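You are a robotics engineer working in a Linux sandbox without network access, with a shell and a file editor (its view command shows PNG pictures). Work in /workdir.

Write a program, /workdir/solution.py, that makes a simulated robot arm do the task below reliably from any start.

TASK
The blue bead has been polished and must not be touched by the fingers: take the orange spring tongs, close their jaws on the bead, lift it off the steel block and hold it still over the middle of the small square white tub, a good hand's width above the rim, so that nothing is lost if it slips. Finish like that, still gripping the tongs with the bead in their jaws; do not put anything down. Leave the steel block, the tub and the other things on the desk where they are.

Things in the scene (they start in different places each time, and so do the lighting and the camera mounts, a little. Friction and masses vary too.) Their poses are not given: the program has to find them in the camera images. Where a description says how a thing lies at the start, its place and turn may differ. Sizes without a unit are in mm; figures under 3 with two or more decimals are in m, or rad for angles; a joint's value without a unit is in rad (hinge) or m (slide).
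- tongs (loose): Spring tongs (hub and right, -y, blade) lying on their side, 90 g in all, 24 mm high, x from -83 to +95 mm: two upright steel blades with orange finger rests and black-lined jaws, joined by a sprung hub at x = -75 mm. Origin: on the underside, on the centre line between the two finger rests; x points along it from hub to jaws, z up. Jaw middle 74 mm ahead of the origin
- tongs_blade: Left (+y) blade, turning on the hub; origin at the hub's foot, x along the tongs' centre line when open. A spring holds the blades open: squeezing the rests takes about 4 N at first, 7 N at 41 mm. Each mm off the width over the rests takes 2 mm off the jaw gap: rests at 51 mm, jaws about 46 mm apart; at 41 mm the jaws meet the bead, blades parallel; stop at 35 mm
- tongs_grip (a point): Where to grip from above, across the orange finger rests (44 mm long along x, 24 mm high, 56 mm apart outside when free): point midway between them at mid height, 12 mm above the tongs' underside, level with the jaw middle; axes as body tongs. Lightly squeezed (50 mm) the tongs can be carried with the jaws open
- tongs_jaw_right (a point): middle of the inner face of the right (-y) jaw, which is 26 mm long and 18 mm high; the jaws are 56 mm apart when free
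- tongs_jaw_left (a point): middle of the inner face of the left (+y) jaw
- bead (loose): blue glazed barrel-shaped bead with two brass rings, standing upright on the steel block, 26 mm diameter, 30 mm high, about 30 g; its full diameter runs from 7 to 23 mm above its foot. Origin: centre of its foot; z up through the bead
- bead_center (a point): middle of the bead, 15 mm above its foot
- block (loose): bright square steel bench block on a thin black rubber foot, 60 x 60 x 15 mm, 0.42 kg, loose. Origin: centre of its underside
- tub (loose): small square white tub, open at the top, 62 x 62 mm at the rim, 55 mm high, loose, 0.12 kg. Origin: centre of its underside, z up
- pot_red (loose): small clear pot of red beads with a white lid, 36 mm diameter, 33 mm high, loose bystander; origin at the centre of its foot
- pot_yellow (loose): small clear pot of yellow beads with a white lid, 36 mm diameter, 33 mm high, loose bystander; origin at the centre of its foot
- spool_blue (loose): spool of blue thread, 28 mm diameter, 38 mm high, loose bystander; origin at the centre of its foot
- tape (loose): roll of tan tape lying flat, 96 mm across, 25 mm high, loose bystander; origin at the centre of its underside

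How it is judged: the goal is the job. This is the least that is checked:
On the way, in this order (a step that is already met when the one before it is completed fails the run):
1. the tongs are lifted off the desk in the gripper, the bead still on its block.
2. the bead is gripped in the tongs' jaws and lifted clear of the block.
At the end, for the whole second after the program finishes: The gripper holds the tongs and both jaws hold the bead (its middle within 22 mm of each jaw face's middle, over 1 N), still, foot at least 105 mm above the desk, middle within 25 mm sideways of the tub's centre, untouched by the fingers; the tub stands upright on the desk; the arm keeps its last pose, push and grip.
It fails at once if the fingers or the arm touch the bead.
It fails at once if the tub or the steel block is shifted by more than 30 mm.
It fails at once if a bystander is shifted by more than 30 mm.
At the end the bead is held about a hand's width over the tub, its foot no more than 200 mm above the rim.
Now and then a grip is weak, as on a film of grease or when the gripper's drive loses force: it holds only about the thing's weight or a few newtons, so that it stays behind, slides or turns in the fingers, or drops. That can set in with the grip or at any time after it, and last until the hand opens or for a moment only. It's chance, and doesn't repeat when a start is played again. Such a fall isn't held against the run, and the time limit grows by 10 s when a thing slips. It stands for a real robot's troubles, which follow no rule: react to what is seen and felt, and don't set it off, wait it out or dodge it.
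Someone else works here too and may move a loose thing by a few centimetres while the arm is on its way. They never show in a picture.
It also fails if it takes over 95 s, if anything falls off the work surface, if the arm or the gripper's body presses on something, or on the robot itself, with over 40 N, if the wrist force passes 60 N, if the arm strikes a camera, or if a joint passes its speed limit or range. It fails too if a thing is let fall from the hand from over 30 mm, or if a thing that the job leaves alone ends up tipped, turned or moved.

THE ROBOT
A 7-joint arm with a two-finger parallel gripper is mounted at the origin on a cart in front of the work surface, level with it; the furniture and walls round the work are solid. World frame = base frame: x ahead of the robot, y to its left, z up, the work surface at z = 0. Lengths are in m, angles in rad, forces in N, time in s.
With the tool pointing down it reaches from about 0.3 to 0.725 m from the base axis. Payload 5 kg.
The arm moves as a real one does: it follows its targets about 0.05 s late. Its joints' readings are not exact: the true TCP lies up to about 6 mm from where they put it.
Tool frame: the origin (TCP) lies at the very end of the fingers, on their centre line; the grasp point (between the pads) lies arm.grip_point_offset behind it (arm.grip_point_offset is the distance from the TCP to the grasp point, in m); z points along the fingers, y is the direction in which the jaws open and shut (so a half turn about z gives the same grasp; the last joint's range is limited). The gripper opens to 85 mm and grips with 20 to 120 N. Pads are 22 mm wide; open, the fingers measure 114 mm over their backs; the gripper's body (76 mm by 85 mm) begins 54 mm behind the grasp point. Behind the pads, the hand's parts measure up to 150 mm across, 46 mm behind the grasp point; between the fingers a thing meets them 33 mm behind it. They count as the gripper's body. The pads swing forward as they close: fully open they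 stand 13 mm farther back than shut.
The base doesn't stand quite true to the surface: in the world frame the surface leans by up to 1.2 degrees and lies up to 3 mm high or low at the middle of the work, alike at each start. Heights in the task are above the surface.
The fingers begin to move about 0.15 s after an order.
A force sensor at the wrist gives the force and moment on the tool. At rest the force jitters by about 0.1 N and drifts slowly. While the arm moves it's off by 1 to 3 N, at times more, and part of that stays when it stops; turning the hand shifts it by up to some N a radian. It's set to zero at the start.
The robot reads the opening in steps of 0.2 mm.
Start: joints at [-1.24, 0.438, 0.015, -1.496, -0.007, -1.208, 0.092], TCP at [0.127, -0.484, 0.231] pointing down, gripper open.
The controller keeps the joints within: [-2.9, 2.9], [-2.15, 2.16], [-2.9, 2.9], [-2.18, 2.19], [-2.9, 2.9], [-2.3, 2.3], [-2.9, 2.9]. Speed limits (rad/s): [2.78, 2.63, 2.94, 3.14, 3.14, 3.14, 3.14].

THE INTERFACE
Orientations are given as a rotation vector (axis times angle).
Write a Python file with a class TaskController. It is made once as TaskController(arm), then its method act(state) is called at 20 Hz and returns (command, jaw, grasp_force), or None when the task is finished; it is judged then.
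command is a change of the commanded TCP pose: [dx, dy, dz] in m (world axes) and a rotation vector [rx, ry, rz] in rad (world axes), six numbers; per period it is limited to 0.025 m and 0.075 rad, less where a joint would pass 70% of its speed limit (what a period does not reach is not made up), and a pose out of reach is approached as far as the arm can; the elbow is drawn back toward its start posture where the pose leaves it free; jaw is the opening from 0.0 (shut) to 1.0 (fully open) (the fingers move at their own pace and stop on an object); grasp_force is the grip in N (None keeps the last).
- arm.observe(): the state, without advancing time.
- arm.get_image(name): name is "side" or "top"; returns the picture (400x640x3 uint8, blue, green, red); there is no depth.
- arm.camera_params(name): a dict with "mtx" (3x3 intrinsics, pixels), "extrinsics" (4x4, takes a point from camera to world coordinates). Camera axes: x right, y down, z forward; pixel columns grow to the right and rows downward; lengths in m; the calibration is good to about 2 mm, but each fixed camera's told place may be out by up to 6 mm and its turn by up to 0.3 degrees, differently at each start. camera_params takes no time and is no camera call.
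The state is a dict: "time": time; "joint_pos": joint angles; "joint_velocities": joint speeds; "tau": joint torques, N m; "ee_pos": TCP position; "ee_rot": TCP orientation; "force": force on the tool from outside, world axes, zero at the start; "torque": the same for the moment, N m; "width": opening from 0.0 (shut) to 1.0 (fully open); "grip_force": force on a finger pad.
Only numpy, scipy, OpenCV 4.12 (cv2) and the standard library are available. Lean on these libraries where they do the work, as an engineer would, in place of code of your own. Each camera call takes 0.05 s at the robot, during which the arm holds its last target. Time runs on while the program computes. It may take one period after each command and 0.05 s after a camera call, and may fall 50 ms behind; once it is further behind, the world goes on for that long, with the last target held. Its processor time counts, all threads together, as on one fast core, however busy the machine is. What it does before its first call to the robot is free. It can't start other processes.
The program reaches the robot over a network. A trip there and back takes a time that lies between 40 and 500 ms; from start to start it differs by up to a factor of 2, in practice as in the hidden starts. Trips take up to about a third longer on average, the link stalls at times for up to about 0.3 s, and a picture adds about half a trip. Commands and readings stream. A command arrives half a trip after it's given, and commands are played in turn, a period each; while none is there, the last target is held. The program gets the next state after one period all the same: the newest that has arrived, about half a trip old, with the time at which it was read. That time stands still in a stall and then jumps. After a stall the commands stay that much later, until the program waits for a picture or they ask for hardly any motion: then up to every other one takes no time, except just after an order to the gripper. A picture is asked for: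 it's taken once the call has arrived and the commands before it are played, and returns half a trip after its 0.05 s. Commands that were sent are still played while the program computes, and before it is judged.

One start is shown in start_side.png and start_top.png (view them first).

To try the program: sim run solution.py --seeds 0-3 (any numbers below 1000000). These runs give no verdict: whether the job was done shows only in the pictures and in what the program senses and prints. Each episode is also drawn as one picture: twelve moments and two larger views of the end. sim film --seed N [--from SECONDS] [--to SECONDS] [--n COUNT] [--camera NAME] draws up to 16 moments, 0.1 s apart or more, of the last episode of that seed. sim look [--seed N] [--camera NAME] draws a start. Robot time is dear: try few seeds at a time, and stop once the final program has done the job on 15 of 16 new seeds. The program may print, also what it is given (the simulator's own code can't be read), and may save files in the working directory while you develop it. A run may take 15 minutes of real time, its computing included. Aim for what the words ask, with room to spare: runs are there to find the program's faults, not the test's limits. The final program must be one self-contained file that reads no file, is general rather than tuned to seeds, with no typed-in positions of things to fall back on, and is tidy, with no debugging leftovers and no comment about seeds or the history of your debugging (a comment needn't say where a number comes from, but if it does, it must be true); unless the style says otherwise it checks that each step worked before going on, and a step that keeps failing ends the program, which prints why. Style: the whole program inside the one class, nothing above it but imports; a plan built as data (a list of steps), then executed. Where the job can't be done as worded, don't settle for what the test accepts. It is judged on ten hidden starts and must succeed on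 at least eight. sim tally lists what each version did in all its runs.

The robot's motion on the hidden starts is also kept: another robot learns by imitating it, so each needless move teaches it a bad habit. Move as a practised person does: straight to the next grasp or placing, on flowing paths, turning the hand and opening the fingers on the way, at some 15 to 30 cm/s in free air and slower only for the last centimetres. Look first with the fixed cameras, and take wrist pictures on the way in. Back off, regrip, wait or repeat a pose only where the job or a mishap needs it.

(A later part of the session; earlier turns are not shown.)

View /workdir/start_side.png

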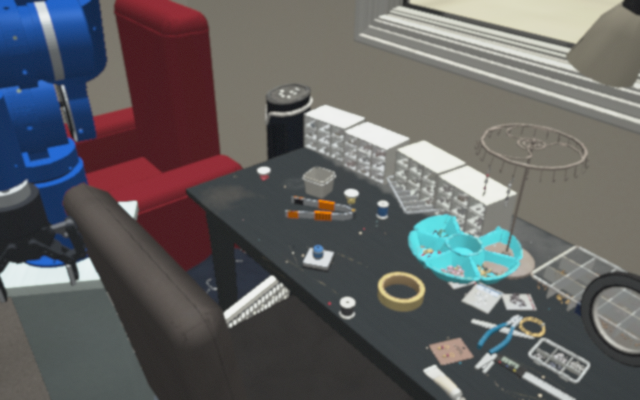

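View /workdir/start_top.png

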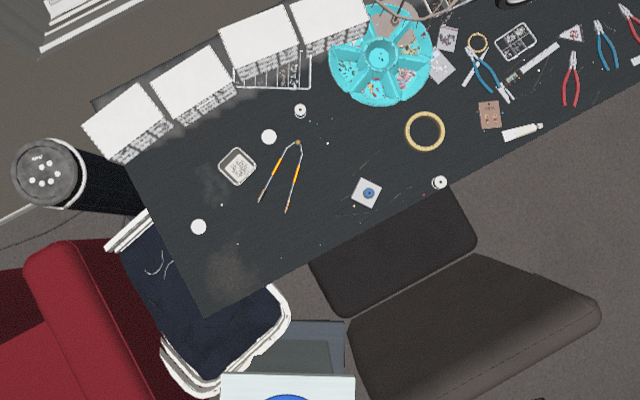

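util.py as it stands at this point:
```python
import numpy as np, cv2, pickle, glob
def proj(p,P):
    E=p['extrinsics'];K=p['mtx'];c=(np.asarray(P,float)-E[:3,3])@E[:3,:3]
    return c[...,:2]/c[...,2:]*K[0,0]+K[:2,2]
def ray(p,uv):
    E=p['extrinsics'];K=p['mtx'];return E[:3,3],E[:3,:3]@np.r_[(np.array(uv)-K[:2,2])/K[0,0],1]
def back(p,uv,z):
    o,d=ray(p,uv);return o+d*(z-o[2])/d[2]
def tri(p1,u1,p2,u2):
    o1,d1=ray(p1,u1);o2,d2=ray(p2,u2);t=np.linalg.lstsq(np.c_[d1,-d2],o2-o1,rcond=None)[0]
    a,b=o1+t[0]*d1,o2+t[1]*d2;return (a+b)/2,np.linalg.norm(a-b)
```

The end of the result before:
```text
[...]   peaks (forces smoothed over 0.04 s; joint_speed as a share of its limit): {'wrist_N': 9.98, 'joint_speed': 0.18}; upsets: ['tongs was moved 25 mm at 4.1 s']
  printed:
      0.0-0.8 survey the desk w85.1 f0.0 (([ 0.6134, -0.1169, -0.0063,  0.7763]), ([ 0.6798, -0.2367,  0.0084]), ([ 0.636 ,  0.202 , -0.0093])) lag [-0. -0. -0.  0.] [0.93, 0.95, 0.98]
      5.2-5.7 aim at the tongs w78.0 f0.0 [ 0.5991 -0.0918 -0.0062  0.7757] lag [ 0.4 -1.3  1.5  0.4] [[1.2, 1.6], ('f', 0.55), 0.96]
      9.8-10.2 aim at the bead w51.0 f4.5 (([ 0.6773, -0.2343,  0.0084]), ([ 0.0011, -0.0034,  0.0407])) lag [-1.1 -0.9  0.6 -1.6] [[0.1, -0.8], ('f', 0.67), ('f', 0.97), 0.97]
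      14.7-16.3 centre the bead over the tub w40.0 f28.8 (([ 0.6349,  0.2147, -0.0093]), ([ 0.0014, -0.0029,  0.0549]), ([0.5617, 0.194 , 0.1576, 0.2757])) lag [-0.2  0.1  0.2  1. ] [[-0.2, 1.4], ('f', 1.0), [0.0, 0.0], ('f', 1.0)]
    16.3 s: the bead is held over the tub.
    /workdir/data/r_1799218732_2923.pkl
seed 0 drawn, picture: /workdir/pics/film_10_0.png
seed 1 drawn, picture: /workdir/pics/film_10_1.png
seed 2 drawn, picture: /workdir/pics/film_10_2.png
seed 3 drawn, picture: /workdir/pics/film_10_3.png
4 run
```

```bash
cd /workdir; cat > show2.py <<'E'
from util import *
import sys
rows=[]
for f in sys.argv[1:]:
    d=pickle.load(open(f,'rb'));row=[]
    for r in d['pics'][2:]:
        if 'side' not in r or 'survey' in r['tag']: continue
        u=proj(r['sidep'],r['st']['ee_pos']+[0,0,-.02])
        im=cv2.resize(cv2.getRectSubPix(r['side'],(150,150),(float(u[0]),float(u[1]))),None,fx=2.5,fy=2.5,interpolation=cv2.INTER_CUBIC)
        cv2.putText(im,r['tag']+' %.1f'%r['st']['time'],(5,15),0,.5,(0,255,255));row.append(im)
    while row:
        k=row[:5];row=row[5:];rows.append(np.hstack(k+[k[0]*0]*(5-len(k))))
cv2.imwrite('m1.png',np.vstack(rows))
E
python3 show2.py data/r_*; python3 - <<'E'
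from util import *
np.set_printoptions(suppress=True,precision=1,linewidth=200)
d=pickle.load(open('data/r_1799218732_2922.pkl','rb'));L=d['log']
for a,b in zip(L[::2],L[2::2]): print('%.2f'%a['time'],a['tag'][:14],a['cp'][:3]*1000,a['ee_pos']*1000,'v %.2f'%(np.linalg.norm(b['cp'][:3]-a['cp'][:3])/.1),'%.1f %.1f'%(a['width']*85,a['grip_force']),a['force'])
E
```

View /workdir/m1.png

```text
0.00 reach for the  [ 126.5 -483.3  231.1] [ 126.5 -483.3  230.8] v 0.03 85.1 0.0 [0. 0. 0.]
1.48 reach for the  [ 126.5 -483.3  233.8] [ 126.4 -483.3  230.7] v 0.07 85.1 0.0 [ 0.1 -0.1 -0. ]
1.58 reach for the  [ 126.6 -483.2  241. ] [ 126.5 -483.4  230.8] v 0.13 85.1 0.0 [-0.  -0.   0.1]
1.68 reach for the  [ 127.2 -482.7  253.7] [ 126.5 -483.4  230.8] v 0.18 85.1 0.0 [-0. -0.  0.]
1.78 reach for the  [ 129.  -481.1  271.8] [ 126.4 -483.3  230.8] v 0.23 85.1 0.0 [ 0. -0. -0.]
1.88 reach for the  [ 134.  -476.6  293.8] [ 126.4 -483.3  230.8] v 0.25 85.1 0.0 [-0.1  0.   0. ]
1.98 reach for the  [ 144.6 -467.1  314.4] [ 125.9 -481.8  232.4] v 0.25 78.2 0.0 [-0.2  0.4 -0.3]
2.08 reach for the  [ 160.5 -452.7  327.8] [ 125.7 -481.5  240.6] v 0.26 78.0 0.0 [ 0.6  0.6 -1.1]
2.18 reach for the  [ 179.4 -435.6  333.3] [ 127.  -481.3  256.2] v 0.26 78.0 0.0 [ 0.5  0.5 -0.9]
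2.28 reach for the  [ 199.  -417.8  334.8] [ 129.  -479.6  276.2] v 0.27 78.0 0.0 [0.8 0.2 0.4]
2.38 reach for the  [ 218.5 -400.   334.9] [ 132.7 -475.6  298.9] v 0.27 78.0 0.0 [-0.4  0.2  0.6]
2.48 reach for the  [ 238.  -382.   334.5] [ 143.6 -466.6  318.9] v 0.27 78.0 0.0 [ 0.  -0.2  0.4]
2.58 reach for the  [ 257.4 -363.8  333.6] [ 162.2 -453.5  332.5] v 0.27 78.0 0.0 [0.3 0.9 0.6]
2.68 reach for the  [ 276.5 -345.5  331.9] [ 183.3 -436.6  338.1] v 0.27 78.0 0.0 [ 0.5 -0.6  1.3]
2.78 reach for the  [ 295.3 -326.9  329.3] [ 202.6 -415.9  338.2] v 0.27 78.0 0.0 [0.5 1.  1.5]
2.88 reach for the  [ 313.8 -308.3  325.8] [ 221.1 -396.   337.7] v 0.27 78.0 0.0 [0.1 1.2 0.2]
2.98 reach for the  [ 332.  -289.4  321.3] [ 240.7 -378.3  337.2] v 0.27 78.0 0.0 [ 0.1  0.6 -0.3]
3.08 reach for the  [ 349.8 -270.5  315.8] [ 260.2 -360.3  336.2] v 0.27 78.0 0.0 [ 0.4  0.7 -0.9]
3.18 reach for the  [ 367.2 -251.4  309.4] [ 279.4 -342.   334.3] v 0.27 78.0 0.0 [ 0.8  0.8 -0.2]
3.28 reach for the  [ 384.2 -232.4  302.1] [ 298.3 -323.6  331.5] v 0.27 78.0 0.0 [ 1.5  1.6 -0.5]
3.38 reach for the  [ 400.7 -213.2  293.8] [ 316.8 -305.1  327.8] v 0.27 78.0 0.0 [ 0.9  0.1 -0.3]
3.48 reach for the  [ 416.9 -194.1  284.8] [ 335.1 -286.3  323.3] v 0.27 78.0 0.0 [ 1.7  1.5 -0.6]
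3.58 reach for the  [ 432.6 -175.   274.9] [ 352.9 -267.6  319.3] v 0.27 78.0 0.0 [ 0.9  1.3 -1.3]
3.68 reach for the  [ 447.9 -155.9  264.3] [ 370.5 -248.7  314.9] v 0.27 78.0 0.0 [ 0.8  1.8 -1.1]
3.78 reach for the  [ 462.9 -136.9  253. ] [ 387.6 -229.8  308. ] v 0.27 78.0 0.0 [2.  2.7 0.5]
3.88 reach for the  [ 477.5 -117.9  241.2] [ 404.3 -210.9  299.4] v 0.27 78.0 0.0 [ 1.   1.8 -0.2]
3.98 reach for the  [491.9 -99.1 228.8] [ 420.5 -191.9  289.9] v 0.27 78.0 0.0 [ 0.8  2.7 -0.4]
4.08 reach for the  [505.9 -80.4 215.8] [ 436.4 -173.   279.9] v 0.27 78.0 0.0 [1.4 2.3 0. ]
4.18 reach for the  [519.7 -61.9 202.3] [ 451.9 -154.1  269.1] v 0.27 78.0 0.0 [1.3 2.1 0.2]
4.28 reach for the  [533.2 -43.5 188.1] [ 466.1 -135.1  257.2] v 0.27 78.0 0.0 [ 1.9  2.9 -0. ]
4.38 reach for the  [546.4 -25.4 173.3] [ 478.8 -116.1  243.8] v 0.27 78.0 0.0 [1.6 3.4 0.9]
4.48 reach for the  [559.3  -7.6 157.8] [492.  -97.4 230.4] v 0.27 78.0 0.0 [1.5 3.3 0.3]
4.58 reach for the  [571.7   9.8 141.4] [506.6 -79.  217.6] v 0.26 78.0 0.0 [2.  2.4 0.9]
4.68 reach for the  [583.2  25.9 124.4] [520.7 -60.9 204.1] v 0.24 78.0 0.0 [ 2.1  2.3 -0.3]
4.78 reach for the  [593.   39.9 107.9] [534.3 -42.8 189.9] v 0.20 78.0 0.0 [ 1.7  2.7 -0.2]
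4.88 reach for the  [600.6  50.8  92.7] [547.7 -25.  175. ] v 0.16 78.0 0.0 [1.8 3.1 0.3]
4.98 reach for the  [606.   58.5  79.2] [560.8  -7.6 159.4] v 0.13 78.0 0.0 [0.9 2.8 1.2]
5.08 reach for the  [609.3  63.3  67.9] [573.4   9.5 142.8] v 0.09 78.0 0.0 [1.  4.5 0.1]
5.18 reach for the  [610.9  65.6  59.5] [584.7  25.4 125.7] v 0.05 78.0 0.0 [1.9 4.  0.7]
5.28 reach for the  [611.4  66.3  54.5] [594.1  39.2 108.9] v 0.02 78.0 0.0 [ 1.4  3.6 -0.7]
5.38 reach for the  [611.5  66.5  52.5] [601.3  51.2  93.6] v 0.00 78.0 0.0 [ 1.4  3.7 -1.1]
5.48 reach for the  [611.5  66.5  52.2] [606.7  61.5  80.2] v 0.00 78.0 0.0 [1.8 4.9 0. ]
6.25 grip the tongs [611.6  66.1  52.2] [612.3  65.3  54.1] v 0.02 78.0 0.0 [1.2 4.4 0.2]
6.35 grip the tongs [611.9  64.4  52. ] [612.1  65.4  53.6] v 0.04 78.0 0.0 [ 1.1  4.2 -0.1]
6.45 grip the tongs [612.5  61.1  50.6] [611.8  65.4  52.9] v 0.06 78.0 0.0 [ 1.3  4.3 -0.1]
6.55 grip the tongs [613.2  57.5  46.2] [611.7  65.5  52.7] v 0.08 78.0 0.0 [1.4 4.3 0. ]
6.65 grip the tongs [613.5  55.5  38.3] [611.5  66.   52.7] v 0.10 78.0 0.0 [1.6 3.9 0.1]
6.75 grip the tongs [613.6  55.1  28.2] [611.   67.4  52.3] v 0.10 78.0 0.0 [1.4 4.7 0.1]
6.85 grip the tongs [613.6  55.1  18.4] [611.7  64.8  52.1] v 0.08 78.0 0.0 [ 1.5  5.  -0.3]
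6.95 grip the tongs [613.6  55.1   9.9] [613.1  60.5  50.6] v 0.07 78.0 0.0 [1.1 4.4 0.6]
7.05 grip the tongs [613.6  55.1   3.2] [614.   57.6  45.6] v 0.05 78.0 0.0 [2.  4.2 0. ]
7.15 grip the tongs [613.6  55.1  -1.8] [615.   54.9  36.9] v 0.03 78.0 0.0 [1.3 5.  0.4]
7.25 grip the tongs [613.6  55.1  -5.2] [615.6  53.3  26.1] v 0.02 78.0 0.0 [ 1.4  3.8 -0.3]
7.35 grip the tongs [613.6  55.1  -6.9] [615.6  53.7  15.9] v 0.01 78.0 0.0 [0.8 3.8 0.1]
7.45 grip the tongs [613.6  55.1  -7.5] [615.4  54.7   7.8] v 0.00 78.0 0.0 [1.6 4.4 0.3]
7.55 grip the tongs [613.6  55.1  -7.5] [614.6  55.2   1.7] v 0.00 78.0 0.0 [ 1.2  4.  -0.1]
7.65 grip the tongs [613.6  55.1  -7.5] [614.   54.9  -2.8] v 0.00 78.0 0.0 [1.7 3.8 0. ]
7.75 grip the tongs [613.6  55.1  -7.5] [613.3  54.7  -5.8] v 0.00 78.0 0.0 [1.7 3.8 0.5]
7.85 grip the tongs [613.6  55.1  -7.5] [612.4  54.6  -7.4] v 0.00 78.0 0.0 [1.5 4.5 0.1]
7.95 grip the tongs [613.6  55.1  -7.5] [611.5  54.5  -7.9] v 0.00 78.0 0.0 [1.9 4.1 0.2]
8.05 grip the tongs [613.6  55.1  -7.5] [611.   54.5  -8. ] v 0.00 78.0 0.0 [ 1.5  4.3 -0. ]
8.15 grip the tongs [613.6  55.1  -7.5] [612.3  54.6  -7.4] v 0.00 71.7 0.0 [2.  4.1 0.2]
8.25 grip the tongs [613.6  55.1  -7.5] [613.2  54.7  -7. ] v 0.00 64.1 0.1 [1.6 4.6 0.2]
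8.35 grip the tongs [613.6  55.1  -7.5] [613.5  54.8  -7.1] v 0.00 56.4 4.9 [0.6 4.4 9.5]
8.45 carry the tong [613.6  55.1  -7.3] [614.1  54.7  -6.6] v 0.02 51.2 4.7 [0.1 4.6 6.7]
8.55 carry the tong [613.6  55.1  -4.9] [614.   54.7  -6.6] v 0.07 51.2 4.8 [1.9 4.8 6.5]
8.65 carry the tong [613.6  55.    1.7] [614.1  54.7  -6.6] v 0.12 51.2 4.8 [0.4 4.4 7.7]
8.75 carry the tong [613.6  54.8  13.8] [614.1  54.7  -6.6] v 0.17 51.2 4.8 [0.2 4.4 7.8]
8.85 carry the tong [613.5  53.2  30.9] [614.1  54.7  -6.6] v 0.19 51.2 4.8 [-0.1  4.4  7.9]
8.95 carry the tong [613.1  48.2  49.2] [614.1  54.7  -6.5] v 0.17 51.2 4.5 [ 1.4  4.1 -0.3]
9.05 carry the tong [612.5  39.2  63.4] [614.3  55.3  -6.2] v 0.14 51.0 4.4 [ 2.7  4.5 -1. ]
9.15 carry the tong [611.7  27.9  71.9] [610.8  54.9  -2.4] v 0.13 51.0 4.4 [ 1.4  4.1 -1.6]
9.25 carry the tong [610.8  16.   76.7] [610.5  54.4  12. ] v 0.12 51.0 4.4 [ 2.   4.5 -1.5]
9.35 carry the tong [609.9   4.   79.9] [612.4  51.9  34.3] v 0.12 51.0 4.4 [ 1.2  4.1 -0.6]
9.45 carry the tong [609.   -8.   82.2] [613.2  46.   55.2] v 0.12 51.0 4.4 [ 0.6  5.3 -0.6]
9.55 carry the tong [608.2 -20.   84. ] [615.7  37.8  70.8] v 0.12 51.0 4.4 [1.5 5.9 0.2]
9.65 carry the tong [607.3 -32.1  85.4] [617.2  26.4  79.2] v 0.12 51.0 4.4 [ 1.7  4.9 -0.3]
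9.75 carry the tong [606.4 -44.2  86.5] [615.2  13.6  82.2] v 0.12 51.0 4.4 [0.7 5.9 0. ]
9.85 carry the tong [605.5 -56.2  87.4] [613.7   1.   84.1] v 0.12 51.0 4.4 [ 0.6  5.7 -0.4]
9.95 carry the tong [604.7 -68.3  88.1] [612.7 -11.1  86. ] v 0.12 51.0 4.4 [ 0.3  6.3 -1.4]
10.05 carry the tong [603.8 -80.4  88.7] [611.8 -23.2  87.6] v 0.12 51.0 4.4 [1.3 7.  0.1]
10.15 carry the tong [602.9 -92.5  89.1] [610.9 -35.3  88.9] v 0.12 51.0 4.4 [-0.3  6.7  0.3]
10.25 carry the tong [ 602.  -104.5   89.3] [610.  -47.5  89.9] v 0.12 51.0 4.4 [-0.6  7.2 -0.1]
10.35 carry the tong [ 601.2 -116.6   89.3] [609.  -59.6  90.7] v 0.12 51.0 4.4 [-0.8  6.7 -0.4]
10.45 carry the tong [ 600.3 -128.7   89.1] [608.1 -71.8  91.3] v 0.12 51.0 4.4 [-1.8  7.4  0.4]
10.55 carry the tong [ 599.4 -140.8   88.7] [607.2 -83.9  91.8] v 0.12 51.0 4.4 [-2.3  6.4 -1.5]
10.65 carry the tong [ 598.5 -152.8   88.1] [606.3 -96.1  92.1] v 0.12 51.0 4.4 [-2.4  7.2 -1.5]
10.75 carry the tong [ 597.7 -164.7   87.1] [ 605.5 -108.3   92.5] v 0.11 51.0 4.4 [-3.2  7.6 -1.7]
10.85 carry the tong [ 596.8 -175.9   85.8] [ 604.6 -120.5   93.1] v 0.10 51.0 4.4 [-4.4  8.2 -0.2]
10.95 carry the tong [ 596.1 -185.5   84.2] [ 603.5 -132.7   93.9] v 0.08 51.0 4.4 [-3.6  7.8  0.1]
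11.05 carry the tong [ 595.6 -193.5   82.4] [ 602.  -144.8   94.6] v 0.07 51.0 4.4 [-5.3  6.7  0. ]
11.15 carry the tong [ 595.1 -199.7   80.2] [ 600.1 -156.8   94.8] v 0.05 51.0 4.4 [-4.5  6.5 -1.2]
11.25 carry the tong [ 594.8 -204.2   77.8] [ 599.1 -168.5   93.9] v 0.04 51.0 4.4 [-4.6  6.5 -0.4]
11.35 carry the tong [ 594.6 -206.8   75.3] [ 598.5 -179.5   92.4] v 0.02 51.0 4.4 [-5.   6.9 -0.9]
11.45 carry the tong [ 594.5 -207.9   73.5] [ 597.7 -188.9   90.4] v 0.01 51.0 4.4 [-5.5  5.  -1.3]
11.55 carry the tong [ 594.5 -208.    72.8] [ 597.1 -196.5   88.4] v 0.00 51.0 4.4 [-6.   4.7 -0.3]
11.65 pinch the bead [ 594.5 -208.1   72.8] [ 597.1 -200.8   86.4] v 0.01 51.0 4.4 [-6.1  4.4 -0.9]
12.42 pinch the bead [ 594.  -208.6   72.3] [ 594.  -210.    74.1] v 0.02 51.0 4.4 [-5.9  4.7 -0.6]
12.52 pinch the bead [ 593.2 -209.5   70.3] [ 594.3 -209.5   74.1] v 0.05 51.0 4.4 [-6.2  4.9 -0.2]
12.62 pinch the bead [ 592.5 -210.2   65.6] [ 595.1 -208.2   74.1] v 0.07 51.0 4.4 [-5.8  5.1 -0.5]
12.72 pinch the bead [ 592.2 -210.5   58.3] [ 595.4 -207.5   74.1] v 0.09 51.0 4.4 [-6.1  5.2 -0.2]
12.82 pinch the bead [ 592.1 -210.6   49.2] [ 595.3 -205.5   72.8] v 0.09 51.0 4.4 [-5.8  5.5 -0.9]
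12.92 pinch the bead [ 592.1 -210.6   40. ] [ 594.8 -206.5   71.8] v 0.08 51.0 4.4 [-5.4  5.3 -0.4]
13.02 pinch the bead [ 592.1 -210.6   32.1] [ 593.2 -210.4   69.7] v 0.06 51.0 4.4 [-6.3  4.2 -0.3]
13.12 pinch the bead [ 592.1 -210.6   25.9] [ 592.5 -212.1   65. ] v 0.05 51.0 4.4 [-6.2  5.3 -0.3]
13.22 pinch the bead [ 592.1 -210.6   21.3] [ 593.2 -211.5   57.1] v 0.03 51.0 4.4 [-5.3  4.7  0. ]
13.32 pinch the bead [ 592.1 -210.6   18.4] [ 593.7 -210.9   47.3] v 0.01 51.0 4.4 [-5.3  5.7 -0.9]
13.42 pinch the bead [ 592.1 -210.6   17.1] [ 593.4 -210.9   37.5] v 0.00 51.0 4.4 [-6.2  4.6 -1.2]
13.52 pinch the bead [ 592.1 -210.6   16.8] [ 592.8 -211.    29.7] v 0.00 51.0 4.4 [-5.9  4.9 -1.1]
13.62 pinch the bead [ 592.1 -210.6   16.8] [ 592.2 -210.9   24. ] v 0.00 51.0 4.4 [-6.2  4.7 -1.2]
13.72 pinch the bead [ 592.1 -210.6   16.8] [ 591.4 -210.5   19.9] v 0.00 51.0 4.4 [-6.1  4.9 -1.3]
13.82 pinch the bead [ 592.1 -210.6   16.8] [ 590.2 -210.    17.1] v 0.00 51.0 4.4 [-5.5  4.7 -1.6]
13.92 pinch the bead [ 592.1 -210.6   16.8] [ 590.3 -210.1   16.3] v 0.00 51.0 4.4 [-6.1  5.2 -1.1]
14.02 pinch the bead [ 592.1 -210.6   16.8] [ 591.6 -210.7   17.1] v 0.00 51.0 4.4 [-5.8  4.8 -1.1]
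14.12 pinch the bead [ 592.1 -210.6   16.8] [ 592.1 -211.    17.5] v 0.00 51.0 4.4 [-5.9  5.  -0.9]
14.22 pinch the bead [ 592.1 -210.6   16.8] [ 592.1 -210.9   17.5] v 0.00 46.0 5.6 [-5.5  5.6 -1.1]
14.32 carry the bead [ 592.1 -210.6   17. ] [ 592.1 -210.9   17.4] v 0.02 40.2 19.9 [-5.8  5.4 -1. ]
14.42 carry the bead [ 592.1 -210.6   19.2] [ 592.2 -210.9   17.3] v 0.06 40.0 28.3 [-6.4  5.2 -0.2]
14.52 carry the bead [ 592.1 -210.4   25.5] [ 592.1 -210.9   17.3] v 0.12 40.0 28.3 [-6.3  5.2 -0. ]
14.62 carry the bead [ 592.  -209.2   37.2] [ 592.1 -211.    17.3] v 0.17 40.0 28.2 [-6.3  5.2 -0.2]
14.72 carry the bead [ 591.6 -204.6   53.7] [ 592.1 -211.    17.4] v 0.22 40.0 28.2 [-6.3  5.  -0.1]
14.82 carry the bead [ 590.4 -193.    72.5] [ 592.3 -210.9   17.6] v 0.26 40.0 28.2 [-6.2  4.9 -1.1]
14.92 carry the bead [ 588.6 -173.9   89.8] [ 593.2 -210.7   18.4] v 0.28 40.0 28.2 [-6.3  5.3 -1.3]
15.02 carry the bead [ 586.3 -149.9  103.3] [ 590.9 -209.4   21.8] v 0.28 40.0 28.2 [-6.3  4.2 -2.4]
15.12 carry the bead [ 583.8 -124.   113.3] [ 589.8 -207.8   35. ] v 0.28 40.0 28.2 [-6.5  4.4 -2.3]
15.22 carry the bead [581.2 -97.3 121.1] [ 590.8 -203.3   56.5] v 0.28 40.0 28.2 [-7.   4.2 -2.7]
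15.32 carry the bead [578.5 -70.2 127.3] [ 594.4 -192.    80.5] v 0.28 40.0 28.2 [-5.4  4.5 -1.8]
15.42 carry the bead [575.9 -42.8 132.4] [ 594.3 -171.7   99.3] v 0.28 40.0 28.2 [-5.1  3.7  0.4]
15.52 carry the bead [573.2 -15.3 136.6] [ 591.4 -145.6  112. ] v 0.28 40.0 28.2 [-6.4  5.6 -0.5]
15.62 carry the bead [570.6  12.3 140.1] [ 588.8 -118.2  121.2] v 0.28 40.0 28.2 [-6.7  4.7 -1.2]
15.72 carry the bead [567.9  40.  143.1] [586.2 -90.6 128.2] v 0.28 40.0 28.2 [-6.3  5.2 -1.8]
15.82 carry the bead [565.2  67.7 145.6] [583.5 -63.  133.9] v 0.28 40.0 28.2 [-6.4  4.7 -2.4]
15.92 carry the bead [562.5  95.4 147.8] [580.7 -35.4 138.6] v 0.27 40.0 28.2 [-5.5  4.7 -1.6]
16.02 carry the bead [559.9 122.  149.5] [578.   -7.5 142.6] v 0.24 40.0 28.2 [-6.3  4.5 -1.2]
16.12 carry the bead [557.6 146.1 150.9] [575.3  20.5 146. ] v 0.20 40.0 28.2 [-6.7  3.8 -2.1]
16.22 carry the bead [555.6 166.4 151.9] [572.4  48.4 148.8] v 0.17 40.0 28.2 [-7.   4.6 -1.7]
16.32 carry the bead [554.  182.8 152.6] [567.6  75.5 150.1] v 0.13 40.0 28.2 [-5.2  5.2 -0.8]
16.42 carry the bead [552.8 195.3 153.1] [562.5 101.8 151.2] v 0.09 40.0 28.2 [-6.9  4.7 -1.9]
16.52 carry the bead [552.  203.9 153.4] [560.7 127.4 155.2] v 0.05 40.0 28.2 [-7.   4.7 -1.5]
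16.62 carry the bead [551.5 208.7 153.6] [559.5 150.4 159.6] v 0.02 40.0 28.2 [-5.5  4.8 -1. ]
16.72 carry the bead [551.4 210.4 153.6] [557.6 169.8 161.3] v 0.00 40.0 28.2 [-6.5  5.1 -1.2]
```

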